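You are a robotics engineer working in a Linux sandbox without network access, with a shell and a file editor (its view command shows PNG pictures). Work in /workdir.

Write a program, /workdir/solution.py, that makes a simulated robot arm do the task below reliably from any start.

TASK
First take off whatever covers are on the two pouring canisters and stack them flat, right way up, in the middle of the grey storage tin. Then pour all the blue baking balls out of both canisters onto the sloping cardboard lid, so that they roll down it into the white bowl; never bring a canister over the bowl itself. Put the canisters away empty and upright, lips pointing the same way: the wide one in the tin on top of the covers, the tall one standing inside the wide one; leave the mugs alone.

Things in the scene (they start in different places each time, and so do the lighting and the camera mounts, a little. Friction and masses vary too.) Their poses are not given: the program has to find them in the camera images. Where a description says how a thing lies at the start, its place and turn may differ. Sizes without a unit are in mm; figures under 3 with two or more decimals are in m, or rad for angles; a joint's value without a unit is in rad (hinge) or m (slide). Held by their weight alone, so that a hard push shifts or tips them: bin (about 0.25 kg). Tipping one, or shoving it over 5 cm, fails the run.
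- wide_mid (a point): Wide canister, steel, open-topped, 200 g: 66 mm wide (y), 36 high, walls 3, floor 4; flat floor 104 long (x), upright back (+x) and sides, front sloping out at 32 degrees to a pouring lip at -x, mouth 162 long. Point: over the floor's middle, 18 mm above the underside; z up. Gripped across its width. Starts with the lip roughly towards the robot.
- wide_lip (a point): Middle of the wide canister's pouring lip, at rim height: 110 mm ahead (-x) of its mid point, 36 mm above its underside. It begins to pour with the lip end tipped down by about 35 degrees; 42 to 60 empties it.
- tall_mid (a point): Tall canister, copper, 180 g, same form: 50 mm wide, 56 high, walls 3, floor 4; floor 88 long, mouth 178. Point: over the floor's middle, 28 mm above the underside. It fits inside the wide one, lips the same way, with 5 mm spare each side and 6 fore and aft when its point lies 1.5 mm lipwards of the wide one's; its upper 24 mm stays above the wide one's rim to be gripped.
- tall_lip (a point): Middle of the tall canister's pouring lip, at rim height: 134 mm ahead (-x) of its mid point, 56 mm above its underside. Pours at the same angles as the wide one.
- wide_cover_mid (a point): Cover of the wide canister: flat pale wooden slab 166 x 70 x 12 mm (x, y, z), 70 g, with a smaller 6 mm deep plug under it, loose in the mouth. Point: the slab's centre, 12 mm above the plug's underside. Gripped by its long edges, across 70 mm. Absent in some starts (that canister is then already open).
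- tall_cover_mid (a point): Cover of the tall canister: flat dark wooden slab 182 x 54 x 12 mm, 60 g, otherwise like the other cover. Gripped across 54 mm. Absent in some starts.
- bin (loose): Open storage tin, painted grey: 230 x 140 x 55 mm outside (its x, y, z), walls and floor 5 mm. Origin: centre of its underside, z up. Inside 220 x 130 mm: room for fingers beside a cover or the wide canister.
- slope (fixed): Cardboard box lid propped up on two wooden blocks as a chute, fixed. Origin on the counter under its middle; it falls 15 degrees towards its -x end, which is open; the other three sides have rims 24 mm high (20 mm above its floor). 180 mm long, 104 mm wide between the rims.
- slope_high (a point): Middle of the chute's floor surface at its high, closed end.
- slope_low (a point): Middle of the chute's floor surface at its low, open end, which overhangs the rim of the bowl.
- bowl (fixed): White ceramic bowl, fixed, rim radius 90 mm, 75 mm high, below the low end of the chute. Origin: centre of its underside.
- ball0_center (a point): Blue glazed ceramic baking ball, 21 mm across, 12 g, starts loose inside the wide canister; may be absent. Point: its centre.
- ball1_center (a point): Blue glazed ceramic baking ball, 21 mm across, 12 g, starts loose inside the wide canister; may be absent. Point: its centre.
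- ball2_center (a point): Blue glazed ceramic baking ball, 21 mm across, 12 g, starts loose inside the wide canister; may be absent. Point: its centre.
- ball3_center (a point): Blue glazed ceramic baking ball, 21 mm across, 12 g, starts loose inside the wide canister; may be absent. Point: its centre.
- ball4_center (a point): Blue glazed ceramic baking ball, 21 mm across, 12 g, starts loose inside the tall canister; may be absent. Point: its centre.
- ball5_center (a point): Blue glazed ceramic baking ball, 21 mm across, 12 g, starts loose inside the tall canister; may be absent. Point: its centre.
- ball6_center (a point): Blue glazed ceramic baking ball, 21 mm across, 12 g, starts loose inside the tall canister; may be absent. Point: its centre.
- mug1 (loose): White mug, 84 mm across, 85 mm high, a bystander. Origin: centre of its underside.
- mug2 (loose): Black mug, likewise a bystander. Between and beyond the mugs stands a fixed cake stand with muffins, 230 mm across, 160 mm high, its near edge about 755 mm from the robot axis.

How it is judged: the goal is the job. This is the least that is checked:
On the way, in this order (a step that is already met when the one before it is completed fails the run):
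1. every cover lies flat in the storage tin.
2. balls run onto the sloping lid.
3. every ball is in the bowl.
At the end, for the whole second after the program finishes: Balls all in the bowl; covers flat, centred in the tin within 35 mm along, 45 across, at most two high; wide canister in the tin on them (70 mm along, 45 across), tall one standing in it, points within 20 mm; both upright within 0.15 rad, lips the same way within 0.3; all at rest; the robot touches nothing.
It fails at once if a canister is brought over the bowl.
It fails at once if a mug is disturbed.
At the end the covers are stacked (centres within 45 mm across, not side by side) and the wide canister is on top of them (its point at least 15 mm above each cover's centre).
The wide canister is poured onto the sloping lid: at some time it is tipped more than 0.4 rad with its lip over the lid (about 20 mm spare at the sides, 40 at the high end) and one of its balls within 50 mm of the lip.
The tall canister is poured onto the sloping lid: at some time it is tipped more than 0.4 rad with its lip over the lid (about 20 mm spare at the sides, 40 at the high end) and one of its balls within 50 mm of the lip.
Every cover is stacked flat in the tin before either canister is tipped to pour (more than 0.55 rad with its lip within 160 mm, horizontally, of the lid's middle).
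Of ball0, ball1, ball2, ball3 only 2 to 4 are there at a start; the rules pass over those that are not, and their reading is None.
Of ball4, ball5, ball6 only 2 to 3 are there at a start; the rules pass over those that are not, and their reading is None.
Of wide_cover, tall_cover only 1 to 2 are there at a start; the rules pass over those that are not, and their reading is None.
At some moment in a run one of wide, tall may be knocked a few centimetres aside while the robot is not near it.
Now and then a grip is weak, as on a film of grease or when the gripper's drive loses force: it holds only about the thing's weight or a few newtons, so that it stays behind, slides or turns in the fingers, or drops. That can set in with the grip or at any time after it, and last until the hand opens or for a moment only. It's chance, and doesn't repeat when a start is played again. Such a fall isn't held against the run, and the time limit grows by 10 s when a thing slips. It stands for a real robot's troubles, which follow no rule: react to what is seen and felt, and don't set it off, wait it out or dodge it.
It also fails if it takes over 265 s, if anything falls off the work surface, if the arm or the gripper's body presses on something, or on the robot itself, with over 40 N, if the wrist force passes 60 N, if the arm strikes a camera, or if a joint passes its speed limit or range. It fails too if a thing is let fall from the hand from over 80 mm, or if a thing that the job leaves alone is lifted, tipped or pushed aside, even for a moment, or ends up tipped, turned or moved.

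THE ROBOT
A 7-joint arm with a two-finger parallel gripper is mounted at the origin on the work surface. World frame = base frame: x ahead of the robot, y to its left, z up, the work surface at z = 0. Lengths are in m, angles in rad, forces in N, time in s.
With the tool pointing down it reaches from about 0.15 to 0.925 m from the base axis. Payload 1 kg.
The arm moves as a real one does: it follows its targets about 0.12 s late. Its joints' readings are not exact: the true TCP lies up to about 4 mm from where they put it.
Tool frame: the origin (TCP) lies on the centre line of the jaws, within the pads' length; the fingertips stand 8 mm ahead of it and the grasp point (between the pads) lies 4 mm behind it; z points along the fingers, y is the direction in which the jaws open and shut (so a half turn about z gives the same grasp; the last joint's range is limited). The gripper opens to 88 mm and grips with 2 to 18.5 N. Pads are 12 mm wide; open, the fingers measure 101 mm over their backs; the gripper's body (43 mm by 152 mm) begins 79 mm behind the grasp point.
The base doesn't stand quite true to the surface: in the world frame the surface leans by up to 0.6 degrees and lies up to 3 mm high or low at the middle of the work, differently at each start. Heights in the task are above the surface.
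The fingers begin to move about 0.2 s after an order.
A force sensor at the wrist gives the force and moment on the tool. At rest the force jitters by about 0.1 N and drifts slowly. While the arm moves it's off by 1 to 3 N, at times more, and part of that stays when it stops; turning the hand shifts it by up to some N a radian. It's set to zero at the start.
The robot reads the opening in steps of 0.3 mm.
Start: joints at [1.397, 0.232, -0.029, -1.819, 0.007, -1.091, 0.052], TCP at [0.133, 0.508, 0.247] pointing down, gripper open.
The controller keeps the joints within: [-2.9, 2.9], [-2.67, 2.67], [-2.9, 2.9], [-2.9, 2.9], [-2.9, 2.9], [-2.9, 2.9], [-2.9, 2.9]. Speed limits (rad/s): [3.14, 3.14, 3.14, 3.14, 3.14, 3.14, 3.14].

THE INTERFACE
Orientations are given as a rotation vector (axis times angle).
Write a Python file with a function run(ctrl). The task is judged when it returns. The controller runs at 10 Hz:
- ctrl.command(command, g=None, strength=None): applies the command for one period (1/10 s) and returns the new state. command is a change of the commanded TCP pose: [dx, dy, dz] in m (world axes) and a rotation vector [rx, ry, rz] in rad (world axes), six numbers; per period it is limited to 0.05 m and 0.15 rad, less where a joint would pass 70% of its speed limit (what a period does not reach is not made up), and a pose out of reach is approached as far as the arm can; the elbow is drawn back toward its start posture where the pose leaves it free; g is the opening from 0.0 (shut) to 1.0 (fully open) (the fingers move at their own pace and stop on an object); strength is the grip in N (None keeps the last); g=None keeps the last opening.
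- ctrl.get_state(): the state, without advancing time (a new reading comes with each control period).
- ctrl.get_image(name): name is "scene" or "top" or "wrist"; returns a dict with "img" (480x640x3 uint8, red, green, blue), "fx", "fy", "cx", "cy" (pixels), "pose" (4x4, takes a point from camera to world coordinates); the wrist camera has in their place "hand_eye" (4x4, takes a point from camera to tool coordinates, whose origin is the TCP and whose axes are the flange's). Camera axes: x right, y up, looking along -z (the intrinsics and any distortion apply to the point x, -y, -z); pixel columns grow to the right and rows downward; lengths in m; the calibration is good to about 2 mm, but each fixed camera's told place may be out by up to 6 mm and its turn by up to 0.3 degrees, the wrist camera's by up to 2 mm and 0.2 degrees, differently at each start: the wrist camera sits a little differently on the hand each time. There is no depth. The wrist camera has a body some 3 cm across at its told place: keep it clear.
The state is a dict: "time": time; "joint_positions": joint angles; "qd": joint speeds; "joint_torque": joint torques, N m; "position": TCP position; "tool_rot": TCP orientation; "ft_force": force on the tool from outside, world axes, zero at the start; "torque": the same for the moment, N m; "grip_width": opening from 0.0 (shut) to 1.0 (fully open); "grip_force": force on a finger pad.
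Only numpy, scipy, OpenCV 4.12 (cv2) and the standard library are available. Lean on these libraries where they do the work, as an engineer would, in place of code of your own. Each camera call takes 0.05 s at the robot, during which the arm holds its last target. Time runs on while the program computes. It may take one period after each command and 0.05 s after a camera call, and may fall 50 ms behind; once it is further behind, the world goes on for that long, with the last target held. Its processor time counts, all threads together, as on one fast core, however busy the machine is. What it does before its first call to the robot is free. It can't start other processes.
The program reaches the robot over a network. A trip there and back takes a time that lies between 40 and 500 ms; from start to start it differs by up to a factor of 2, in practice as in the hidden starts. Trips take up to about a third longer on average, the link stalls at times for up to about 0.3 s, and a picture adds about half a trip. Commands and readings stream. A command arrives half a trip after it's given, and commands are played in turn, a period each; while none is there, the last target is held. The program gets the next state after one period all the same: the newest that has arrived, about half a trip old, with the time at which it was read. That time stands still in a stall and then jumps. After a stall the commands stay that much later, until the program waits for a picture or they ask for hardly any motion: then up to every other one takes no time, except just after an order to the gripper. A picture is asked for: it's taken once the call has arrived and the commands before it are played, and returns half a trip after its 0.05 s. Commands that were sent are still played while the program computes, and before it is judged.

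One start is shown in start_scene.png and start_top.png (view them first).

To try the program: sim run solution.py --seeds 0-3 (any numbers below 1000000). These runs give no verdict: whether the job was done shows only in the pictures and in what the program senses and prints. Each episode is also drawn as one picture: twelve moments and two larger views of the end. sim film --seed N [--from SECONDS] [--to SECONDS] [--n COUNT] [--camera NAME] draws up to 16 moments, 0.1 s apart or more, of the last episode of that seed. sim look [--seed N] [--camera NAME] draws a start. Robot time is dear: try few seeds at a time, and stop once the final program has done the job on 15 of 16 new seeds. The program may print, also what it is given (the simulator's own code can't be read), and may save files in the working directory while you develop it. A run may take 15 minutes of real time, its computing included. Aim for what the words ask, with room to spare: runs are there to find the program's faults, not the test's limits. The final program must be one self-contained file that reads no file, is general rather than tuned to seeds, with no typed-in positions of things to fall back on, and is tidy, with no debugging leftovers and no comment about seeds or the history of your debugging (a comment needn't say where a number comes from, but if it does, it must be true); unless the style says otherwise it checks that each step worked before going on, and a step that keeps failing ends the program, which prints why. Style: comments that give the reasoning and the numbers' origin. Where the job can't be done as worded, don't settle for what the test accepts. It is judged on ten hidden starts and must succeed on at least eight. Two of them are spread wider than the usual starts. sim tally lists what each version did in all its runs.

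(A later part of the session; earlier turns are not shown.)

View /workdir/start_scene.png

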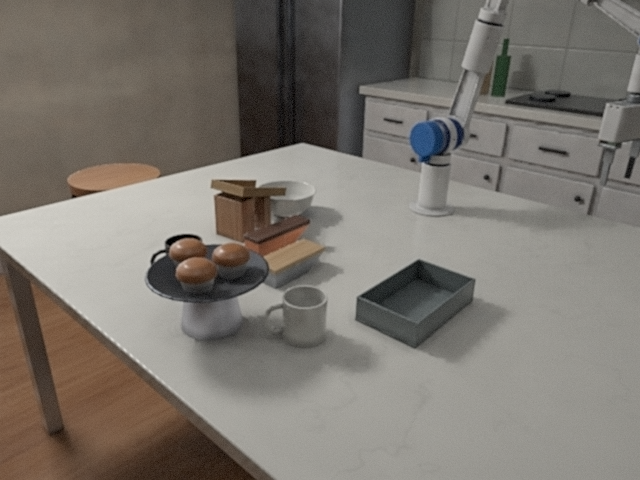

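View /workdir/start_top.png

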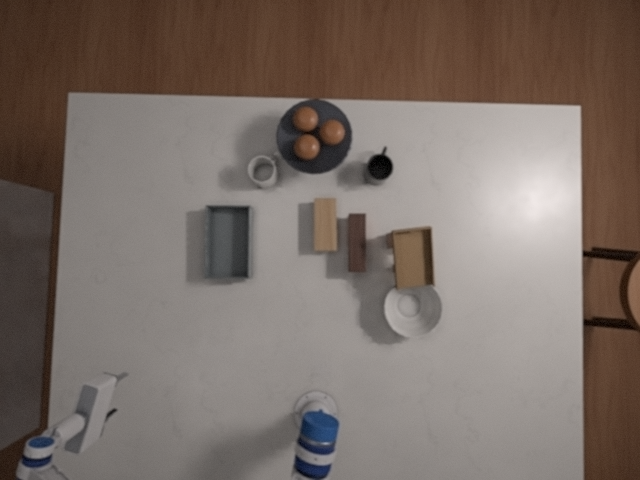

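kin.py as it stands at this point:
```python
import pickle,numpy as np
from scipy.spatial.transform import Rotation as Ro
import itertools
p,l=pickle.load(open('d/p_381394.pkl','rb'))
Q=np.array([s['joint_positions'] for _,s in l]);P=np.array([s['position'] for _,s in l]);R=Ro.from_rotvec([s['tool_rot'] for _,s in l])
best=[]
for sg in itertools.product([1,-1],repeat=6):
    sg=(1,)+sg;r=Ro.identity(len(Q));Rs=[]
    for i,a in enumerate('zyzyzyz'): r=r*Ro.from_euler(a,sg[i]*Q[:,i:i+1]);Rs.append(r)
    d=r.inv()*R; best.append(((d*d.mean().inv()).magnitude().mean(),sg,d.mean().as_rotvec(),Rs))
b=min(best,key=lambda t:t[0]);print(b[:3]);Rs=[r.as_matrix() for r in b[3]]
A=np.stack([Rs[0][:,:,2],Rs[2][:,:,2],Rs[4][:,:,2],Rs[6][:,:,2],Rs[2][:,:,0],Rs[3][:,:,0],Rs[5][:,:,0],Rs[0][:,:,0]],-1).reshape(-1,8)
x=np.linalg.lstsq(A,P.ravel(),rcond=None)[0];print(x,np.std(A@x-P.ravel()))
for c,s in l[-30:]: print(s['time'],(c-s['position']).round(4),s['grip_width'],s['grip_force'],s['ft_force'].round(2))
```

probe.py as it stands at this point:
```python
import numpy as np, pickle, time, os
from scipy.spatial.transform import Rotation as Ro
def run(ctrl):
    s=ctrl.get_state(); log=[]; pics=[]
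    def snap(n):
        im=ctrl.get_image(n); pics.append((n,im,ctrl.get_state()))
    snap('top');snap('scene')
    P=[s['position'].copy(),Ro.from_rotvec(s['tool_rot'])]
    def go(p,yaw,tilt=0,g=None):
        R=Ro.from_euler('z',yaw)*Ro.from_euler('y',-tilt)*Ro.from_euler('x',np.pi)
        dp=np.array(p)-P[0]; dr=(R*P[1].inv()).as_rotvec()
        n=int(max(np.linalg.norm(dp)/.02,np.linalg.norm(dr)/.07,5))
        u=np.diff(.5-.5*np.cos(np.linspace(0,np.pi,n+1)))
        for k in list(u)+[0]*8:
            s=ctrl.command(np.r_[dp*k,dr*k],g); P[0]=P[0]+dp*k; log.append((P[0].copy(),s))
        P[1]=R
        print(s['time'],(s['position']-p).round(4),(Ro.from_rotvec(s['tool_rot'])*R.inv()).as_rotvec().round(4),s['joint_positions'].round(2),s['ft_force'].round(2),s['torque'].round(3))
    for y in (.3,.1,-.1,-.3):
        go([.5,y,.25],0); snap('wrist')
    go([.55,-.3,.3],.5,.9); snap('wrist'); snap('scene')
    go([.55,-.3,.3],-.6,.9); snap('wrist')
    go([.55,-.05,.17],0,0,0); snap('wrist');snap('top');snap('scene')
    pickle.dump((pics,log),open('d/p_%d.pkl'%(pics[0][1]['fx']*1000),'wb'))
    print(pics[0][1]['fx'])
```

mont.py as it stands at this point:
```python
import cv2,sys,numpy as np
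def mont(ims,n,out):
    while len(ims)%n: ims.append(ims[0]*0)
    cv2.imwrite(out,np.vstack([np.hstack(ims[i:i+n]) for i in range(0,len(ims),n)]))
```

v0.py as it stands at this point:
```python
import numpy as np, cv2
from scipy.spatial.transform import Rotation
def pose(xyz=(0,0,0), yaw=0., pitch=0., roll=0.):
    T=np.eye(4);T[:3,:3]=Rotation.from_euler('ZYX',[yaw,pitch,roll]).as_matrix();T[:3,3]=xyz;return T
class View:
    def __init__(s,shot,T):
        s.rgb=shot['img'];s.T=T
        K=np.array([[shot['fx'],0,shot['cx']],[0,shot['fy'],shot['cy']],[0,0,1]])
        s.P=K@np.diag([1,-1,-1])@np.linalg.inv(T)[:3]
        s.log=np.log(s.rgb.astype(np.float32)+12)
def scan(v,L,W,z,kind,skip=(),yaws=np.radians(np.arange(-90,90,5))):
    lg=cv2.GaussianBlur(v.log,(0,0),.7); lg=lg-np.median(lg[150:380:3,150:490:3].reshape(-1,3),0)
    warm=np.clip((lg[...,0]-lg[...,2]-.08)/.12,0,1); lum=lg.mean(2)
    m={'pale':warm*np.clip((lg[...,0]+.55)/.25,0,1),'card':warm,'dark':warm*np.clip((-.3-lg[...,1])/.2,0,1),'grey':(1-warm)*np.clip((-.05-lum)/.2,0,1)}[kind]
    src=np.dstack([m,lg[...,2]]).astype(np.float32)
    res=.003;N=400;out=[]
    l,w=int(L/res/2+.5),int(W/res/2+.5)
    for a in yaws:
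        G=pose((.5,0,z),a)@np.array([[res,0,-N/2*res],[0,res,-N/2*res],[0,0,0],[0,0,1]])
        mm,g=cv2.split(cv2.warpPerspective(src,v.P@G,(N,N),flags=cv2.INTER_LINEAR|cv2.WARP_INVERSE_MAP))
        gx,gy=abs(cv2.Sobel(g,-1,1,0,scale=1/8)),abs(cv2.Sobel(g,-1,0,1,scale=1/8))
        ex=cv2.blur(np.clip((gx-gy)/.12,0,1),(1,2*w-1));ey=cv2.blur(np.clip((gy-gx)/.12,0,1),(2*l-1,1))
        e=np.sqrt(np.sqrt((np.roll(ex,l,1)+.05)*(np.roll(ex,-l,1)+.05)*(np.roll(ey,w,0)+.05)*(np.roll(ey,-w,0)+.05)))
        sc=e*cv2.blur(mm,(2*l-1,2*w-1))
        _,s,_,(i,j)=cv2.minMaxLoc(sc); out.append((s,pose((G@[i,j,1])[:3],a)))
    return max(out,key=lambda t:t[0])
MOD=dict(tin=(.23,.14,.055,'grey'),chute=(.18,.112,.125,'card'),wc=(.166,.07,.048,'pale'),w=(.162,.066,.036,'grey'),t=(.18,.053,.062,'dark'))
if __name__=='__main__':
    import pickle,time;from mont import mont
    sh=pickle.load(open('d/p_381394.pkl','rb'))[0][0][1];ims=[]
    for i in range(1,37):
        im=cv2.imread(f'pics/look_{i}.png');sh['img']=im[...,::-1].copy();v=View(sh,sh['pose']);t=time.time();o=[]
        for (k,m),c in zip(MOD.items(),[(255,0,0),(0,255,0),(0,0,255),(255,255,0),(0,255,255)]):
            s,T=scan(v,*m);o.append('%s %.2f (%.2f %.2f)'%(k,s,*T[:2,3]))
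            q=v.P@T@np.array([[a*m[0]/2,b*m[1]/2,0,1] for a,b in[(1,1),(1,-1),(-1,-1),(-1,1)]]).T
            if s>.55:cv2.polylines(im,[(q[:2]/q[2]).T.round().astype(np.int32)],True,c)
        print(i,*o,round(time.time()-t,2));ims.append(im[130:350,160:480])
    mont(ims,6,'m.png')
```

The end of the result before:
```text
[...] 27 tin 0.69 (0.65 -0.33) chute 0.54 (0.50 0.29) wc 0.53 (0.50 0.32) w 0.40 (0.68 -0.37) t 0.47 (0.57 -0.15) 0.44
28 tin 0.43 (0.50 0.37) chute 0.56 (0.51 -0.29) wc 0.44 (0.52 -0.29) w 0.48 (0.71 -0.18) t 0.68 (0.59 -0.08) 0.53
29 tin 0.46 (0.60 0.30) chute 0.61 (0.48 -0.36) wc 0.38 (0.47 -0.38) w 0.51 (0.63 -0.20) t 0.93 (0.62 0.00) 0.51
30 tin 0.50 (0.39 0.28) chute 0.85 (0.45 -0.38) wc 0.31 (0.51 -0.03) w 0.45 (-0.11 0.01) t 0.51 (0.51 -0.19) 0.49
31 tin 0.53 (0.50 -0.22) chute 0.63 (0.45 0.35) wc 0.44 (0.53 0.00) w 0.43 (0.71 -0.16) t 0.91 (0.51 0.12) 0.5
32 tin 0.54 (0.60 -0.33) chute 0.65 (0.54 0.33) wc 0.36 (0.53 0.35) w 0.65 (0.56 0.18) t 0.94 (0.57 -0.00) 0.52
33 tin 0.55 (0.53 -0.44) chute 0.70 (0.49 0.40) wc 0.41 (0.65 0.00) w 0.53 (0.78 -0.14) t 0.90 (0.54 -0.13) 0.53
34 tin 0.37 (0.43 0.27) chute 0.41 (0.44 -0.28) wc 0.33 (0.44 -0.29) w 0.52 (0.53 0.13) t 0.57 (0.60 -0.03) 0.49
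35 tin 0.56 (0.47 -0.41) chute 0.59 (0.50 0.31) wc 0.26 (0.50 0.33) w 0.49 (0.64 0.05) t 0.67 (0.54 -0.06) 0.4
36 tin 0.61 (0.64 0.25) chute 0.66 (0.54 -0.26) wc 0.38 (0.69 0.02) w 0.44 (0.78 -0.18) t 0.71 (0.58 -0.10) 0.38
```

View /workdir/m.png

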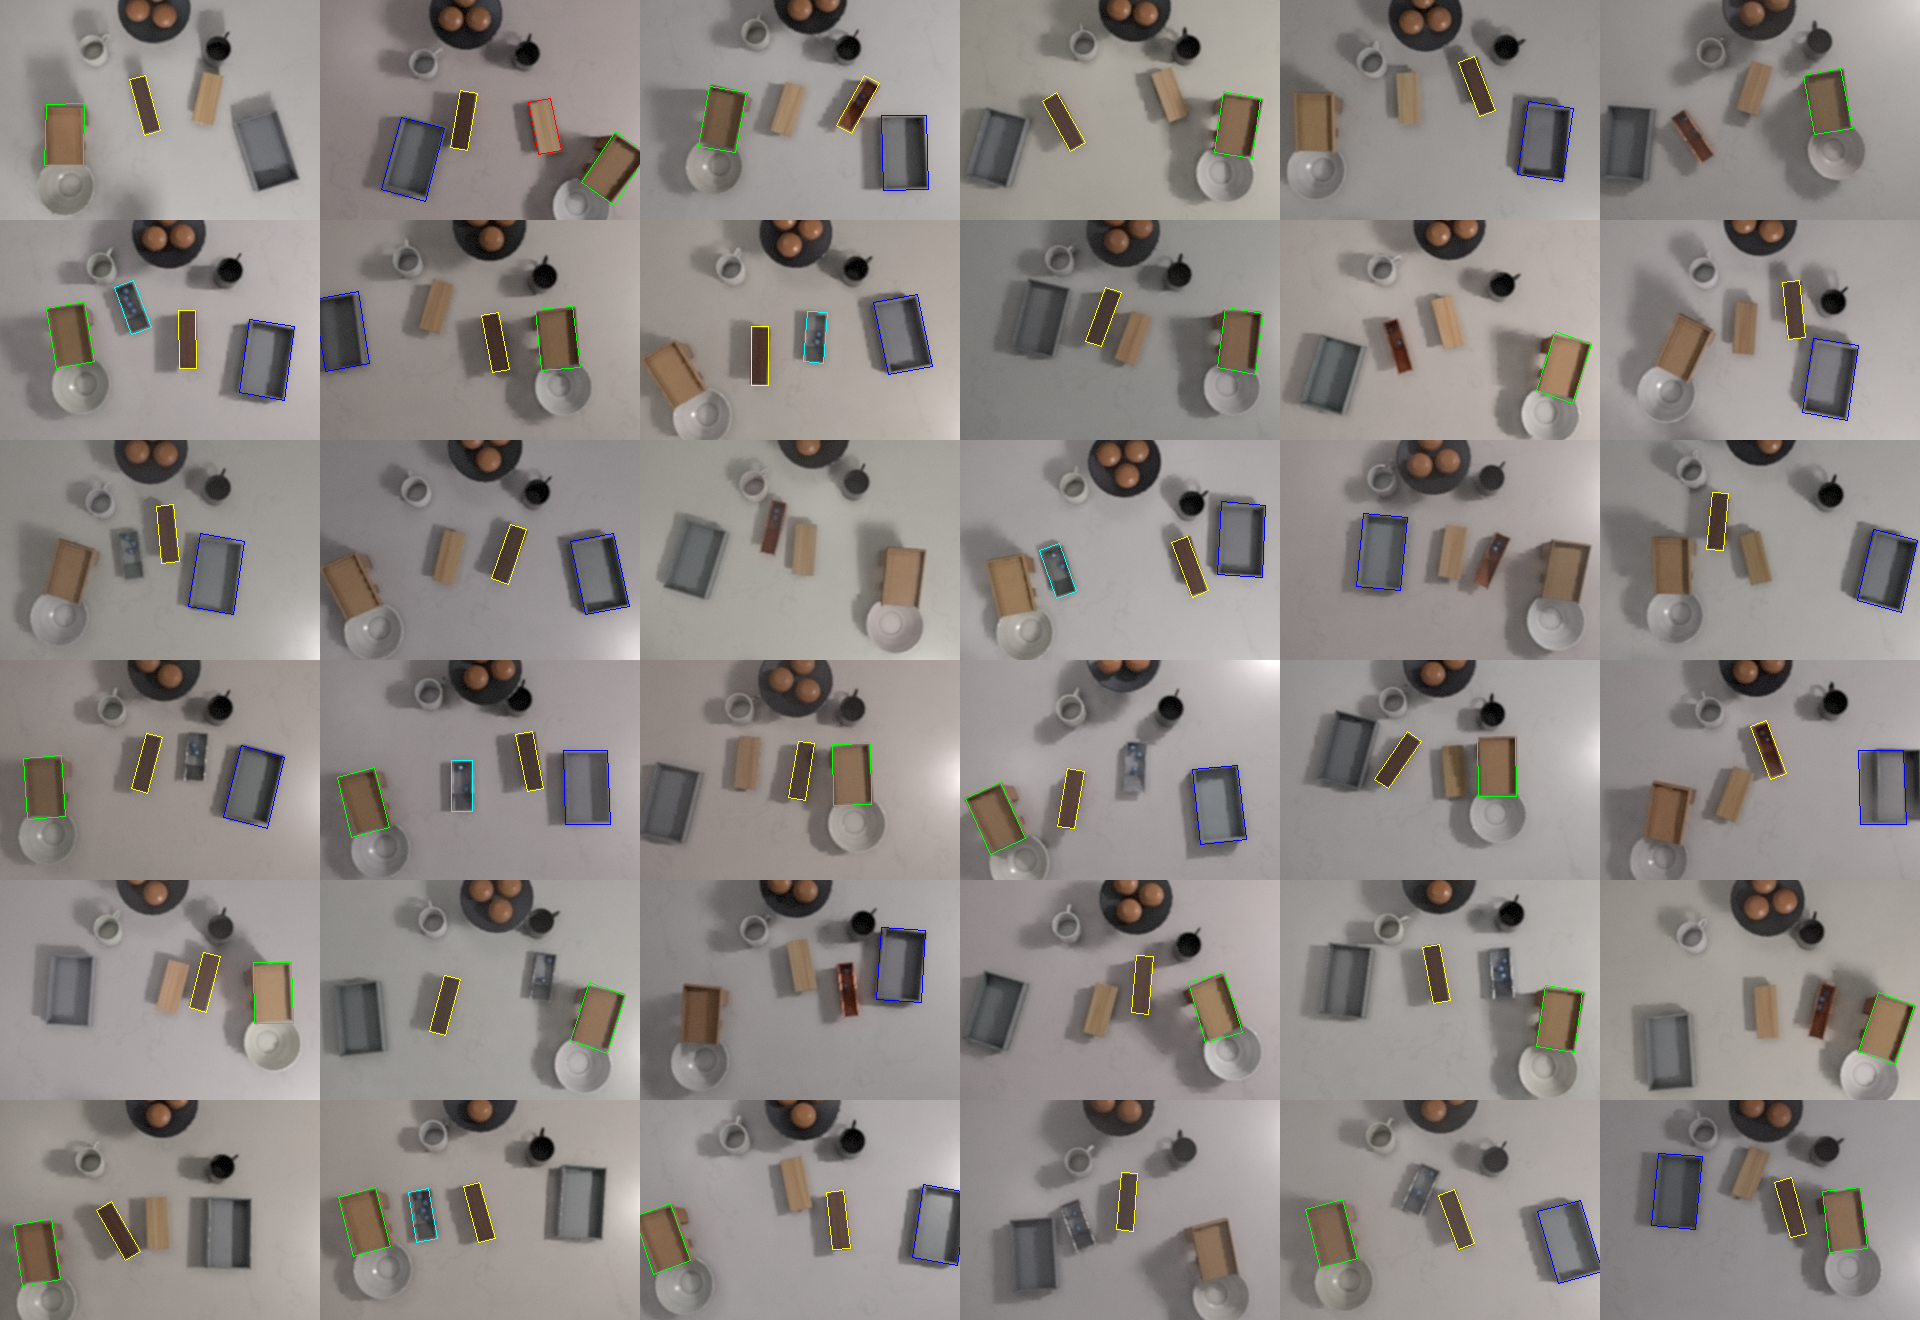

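```bash
cd /workdir; cat >> kin.py <<'E'
A=np.concatenate(Rs,-1).reshape(-1,21)
keep=[0,1,2,3,4,8,6,7,9,10,14,12,13,15,16,18,19,20]
x=np.linalg.lstsq(A[:,keep],P.ravel(),rcond=None)[0];print({(k//3+1,'xyz'[k%3]):round(v,4) for k,v in zip(keep,x) if abs(v)>1e-4},np.std(A[:,keep]@x-P.ravel()))
E
python3 kin.py | tail -1
python3 - <<'E'
s=open('/workdir/v0.py').read()
s=s.replace("(lg[...,0]+.55)/.25","(lg[...,0]+.65)/.25").replace("/.12,0,1),(1,","/.07,0,1),(1,").replace("/.12,0,1),(2*l","/.07,0,1),(2*l")
s=s.replace("    src=np","""    ok=np.zeros(m.shape,np.uint8);a=np.linspace(-1.4,1.4,20)
    def poly(p): q=v.P@p;return (q[:2]/q[2]).T.round().astype(np.int32)
    cv2.fillPoly(ok,[poly(np.array([.8*np.cos(a),.8*np.sin(a),0*a+z,0*a+1]))],1)
    for T,mm in skip: cv2.fillPoly(ok,[poly(T@np.array([[a*mm[0]/2,b*mm[1]/2,0,1] for a,b in[(1,1),(1,-1),(-1,-1),(-1,1)]]).T)],0)
    m=m*ok
    src=np""")
s=s.replace("o=[]\n","o=[];sk=[]\n").replace("scan(v,*m);","scan(v,*m,sk);sk+=[(T,m)]*(k in('tin','chute'));")
open('/workdir/v0.py','w').write(s)
E
python3 v0.py | cut -d' ' -f1,3,7,10-21
sed '/^if __name__/,$d' v0.py > probe.py; cat >> probe.py <<'E'
import pickle
Ro=Rotation
def run(ctrl):
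    s=ctrl.get_state(); log=[]; pics=[]
    def snap(n,tag=None):
        im=ctrl.get_image(n); pics.append((n,im,ctrl.get_state(),tag));return im
    sh=snap('top');snap('scene');v=View(sh,sh['pose']);sk=[];F={}
    for k,m in MOD.items():
        F[k]=scan(v,*m,sk);sk+=[(F[k][1],m)]*(k in('tin','chute'))
    F.pop('w' if F['wc'][0]>.3 else 'wc')
    P=[s['position'].copy(),Ro.from_rotvec(s['tool_rot'])]
    def go(T,g=None):
        R=Ro.from_matrix(T[:3,:3])*Ro.from_euler('x',np.pi)
        dp=T[:3,3]-P[0]; dr=(R*P[1].inv()).as_rotvec()
        n=int(max(np.linalg.norm(dp)/.02,np.linalg.norm(dr)/.06,5))
        u=np.diff(.5-.5*np.cos(np.linspace(0,np.pi,n+1)))
        for k in list(u)+[0]*4:
            s=ctrl.command(np.r_[dp*k,dr*k],g); P[0]=P[0]+dp*k; log.append((P[0].copy(),s))
        P[1]=R
    for k in sorted(F,key=lambda k:-F[k][1][1,3]):
        T=F[k][1]
        go(T@pose((-.02,0,.21 if k=='tin' else .16))); snap('wrist',(k,T))
    pickle.dump((pics,log),open('d/q_%d.pkl'%(sh['pose'][0,3]*1e6),'wb'))
E
sim run probe.py --seeds 3,7,13,22,27,34 | grep -v peaks; python3 -c "
from mont import *
import pickle,glob
mont([cv2.resize(i['img'][...,::-1],(480,360),interpolation=cv2.INTER_AREA) for f in sorted(glob.glob('d/q*')) for n,i,s,t in pickle.load(open(f,'rb'))[0][2:]],4,'m.png')"
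```

View /workdir/m.png

```text
{(1, 'y'): np.float64(0.0322), (1, 'z'): np.float64(0.2298), (2, 'y'): np.float64(0.0322), (3, 'z'): np.float64(0.5207), (3, 'y'): np.float64(-0.0302), (4, 'y'): np.float64(-0.0302), (5, 'z'): np.float64(0.4585), (5, 'y'): np.float64(-0.0176), (6, 'y'): np.float64(-0.0176), (7, 'z'): np.float64(0.2787)} 2.4423900030027013e-16
1 0.72 0.81 wc 0.60 (0.61 -0.15) w 0.49 (0.36 -0.36) t 0.85 (0.59 0.04)
2 0.78 0.83 wc 0.74 (0.52 -0.21) w 0.60 (0.76 -0.11) t 0.92 (0.54 0.04)
3 0.99 0.75 wc 0.57 (0.57 0.03) w 0.45 (0.76 -0.10) t 0.73 (0.59 -0.19)
4 0.59 0.76 wc 0.67 (0.63 -0.16) w 0.45 (0.62 -0.10) t 0.90 (0.54 0.17)
5 0.86 0.71 wc 0.48 (0.61 0.09) w 0.25 (0.78 -0.01) t 0.94 (0.65 -0.12)
6 0.63 0.76 wc 0.58 (0.65 0.01) w 0.36 (0.46 0.25) t 0.65 (0.50 0.20)
7 0.87 0.98 wc 0.24 (0.54 -0.10) w 0.89 (0.65 0.08) t 0.99 (0.55 -0.09)
8 0.71 0.78 wc 0.64 (0.65 0.13) w 0.48 (0.73 -0.17) t 0.99 (0.53 -0.05)
9 0.88 0.67 wc 0.09 (0.46 0.33) w 0.75 (0.55 -0.06) t 0.94 (0.49 0.12)
10 0.58 0.67 wc 0.58 (0.55 -0.05) w 0.56 (0.75 -0.15) t 0.86 (0.62 0.04)
11 0.69 0.75 wc 0.53 (0.60 -0.03) w 0.54 (0.73 -0.16) t 0.67 (0.52 0.12)
12 0.81 0.67 wc 0.66 (0.58 0.04) w 0.47 (0.70 -0.21) t 0.91 (0.64 -0.11)
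13 0.80 0.60 wc 0.21 (0.63 -0.03) w 0.63 (0.57 0.11) t 0.93 (0.63 -0.03)
14 0.70 0.65 wc 0.60 (0.55 0.09) w 0.43 (0.58 -0.04) t 0.92 (0.56 -0.10)
15 0.62 0.73 wc 0.53 (0.58 -0.02) w 0.28 (0.49 -0.24) t 0.62 (0.64 0.07)
16 0.78 0.73 wc 0.17 (0.52 -0.22) w 0.74 (0.51 0.19) t 0.94 (0.52 -0.22)
17 0.76 0.72 wc 0.65 (0.57 -0.05) w 0.27 (0.29 -0.26) t 0.64 (0.54 -0.17)
18 0.90 0.69 wc 0.71 (0.55 0.01) w 0.56 (0.70 0.19) t 0.97 (0.66 0.12)
19 0.83 0.77 wc 0.12 (0.60 0.04) w 0.71 (0.62 -0.12) t 0.86 (0.60 0.03)
20 0.81 0.84 wc 0.07 (0.48 0.31) w 0.83 (0.53 0.05) t 0.91 (0.60 -0.16)
21 0.65 0.78 wc 0.53 (0.60 0.16) w 0.43 (0.76 -0.14) t 0.78 (0.57 -0.01)
22 0.80 0.89 wc 0.20 (0.49 0.15) w 0.53 (0.59 -0.05) t 1.01 (0.49 0.15)
23 0.68 0.77 wc 0.61 (0.57 -0.05) w 0.56 (0.74 -0.14) t 0.98 (0.61 0.12)
24 0.70 0.66 wc 0.63 (0.50 0.08) w 0.42 (0.63 0.01) t 0.76 (0.64 -0.03)
25 0.51 0.74 wc 0.51 (0.58 -0.05) w 0.28 (0.72 -0.21) t 0.86 (0.60 -0.15)
26 0.66 0.70 wc 0.09 (0.53 0.10) w 0.53 (0.62 -0.20) t 0.87 (0.53 0.10)
27 0.65 0.73 wc 0.68 (0.65 -0.01) w 0.61 (0.63 0.05) t 0.68 (0.57 -0.15)
28 0.62 0.66 wc 0.55 (0.51 0.05) w 0.59 (0.70 -0.18) t 0.90 (0.59 -0.08)
29 0.68 0.73 wc 0.06 (0.63 0.00) w 0.65 (0.63 -0.20) t 0.95 (0.62 0.00)
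30 0.66 0.95 wc 0.49 (0.51 -0.03) w 0.43 (0.54 -0.16) t 0.70 (0.51 -0.20)
31 0.71 0.80 wc 0.71 (0.53 0.00) w 0.56 (0.71 -0.16) t 0.95 (0.51 0.12)
32 0.63 0.80 wc 0.12 (0.57 -0.00) w 0.81 (0.56 0.17) t 0.97 (0.57 -0.00)
33 0.60 0.86 wc 0.66 (0.65 0.00) w 0.39 (0.51 -0.07) t 1.00 (0.54 -0.13)
34 0.47 0.53 wc 0.14 (0.60 -0.03) w 0.72 (0.53 0.13) t 0.64 (0.60 -0.03)
35 0.68 0.81 wc 0.13 (0.54 -0.06) w 0.65 (0.64 0.05) t 0.73 (0.54 -0.06)
36 0.71 0.78 wc 0.60 (0.69 0.02) w 0.38 (0.58 -0.05) t 0.93 (0.58 -0.10)
seed 3: ran (10.32 s, 0.56 s of it while the program computed)
seed 7: ran (10.08 s, 0.57 s of it while the program computed)
seed 13: ran (10.11 s, 0.53 s of it while the program computed)
seed 22: ran (9.98 s, 0.58 s of it while the program computed)
seed 27: ran (10.41 s, 0.61 s of it while the program computed)
seed 34: ran (9.91 s, 0.62 s of it while the program computed)
seed 3 drawn, picture: /workdir/pics/film_10_3.png
seed 7 drawn, picture: /workdir/pics/film_10_7.png
seed 13 drawn, picture: /workdir/pics/film_10_13.png
seed 22 drawn, picture: /workdir/pics/film_10_22.png
seed 27 drawn, picture: /workdir/pics/film_10_27.png
seed 34 drawn, picture: /workdir/pics/film_10_34.png
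6 run
```

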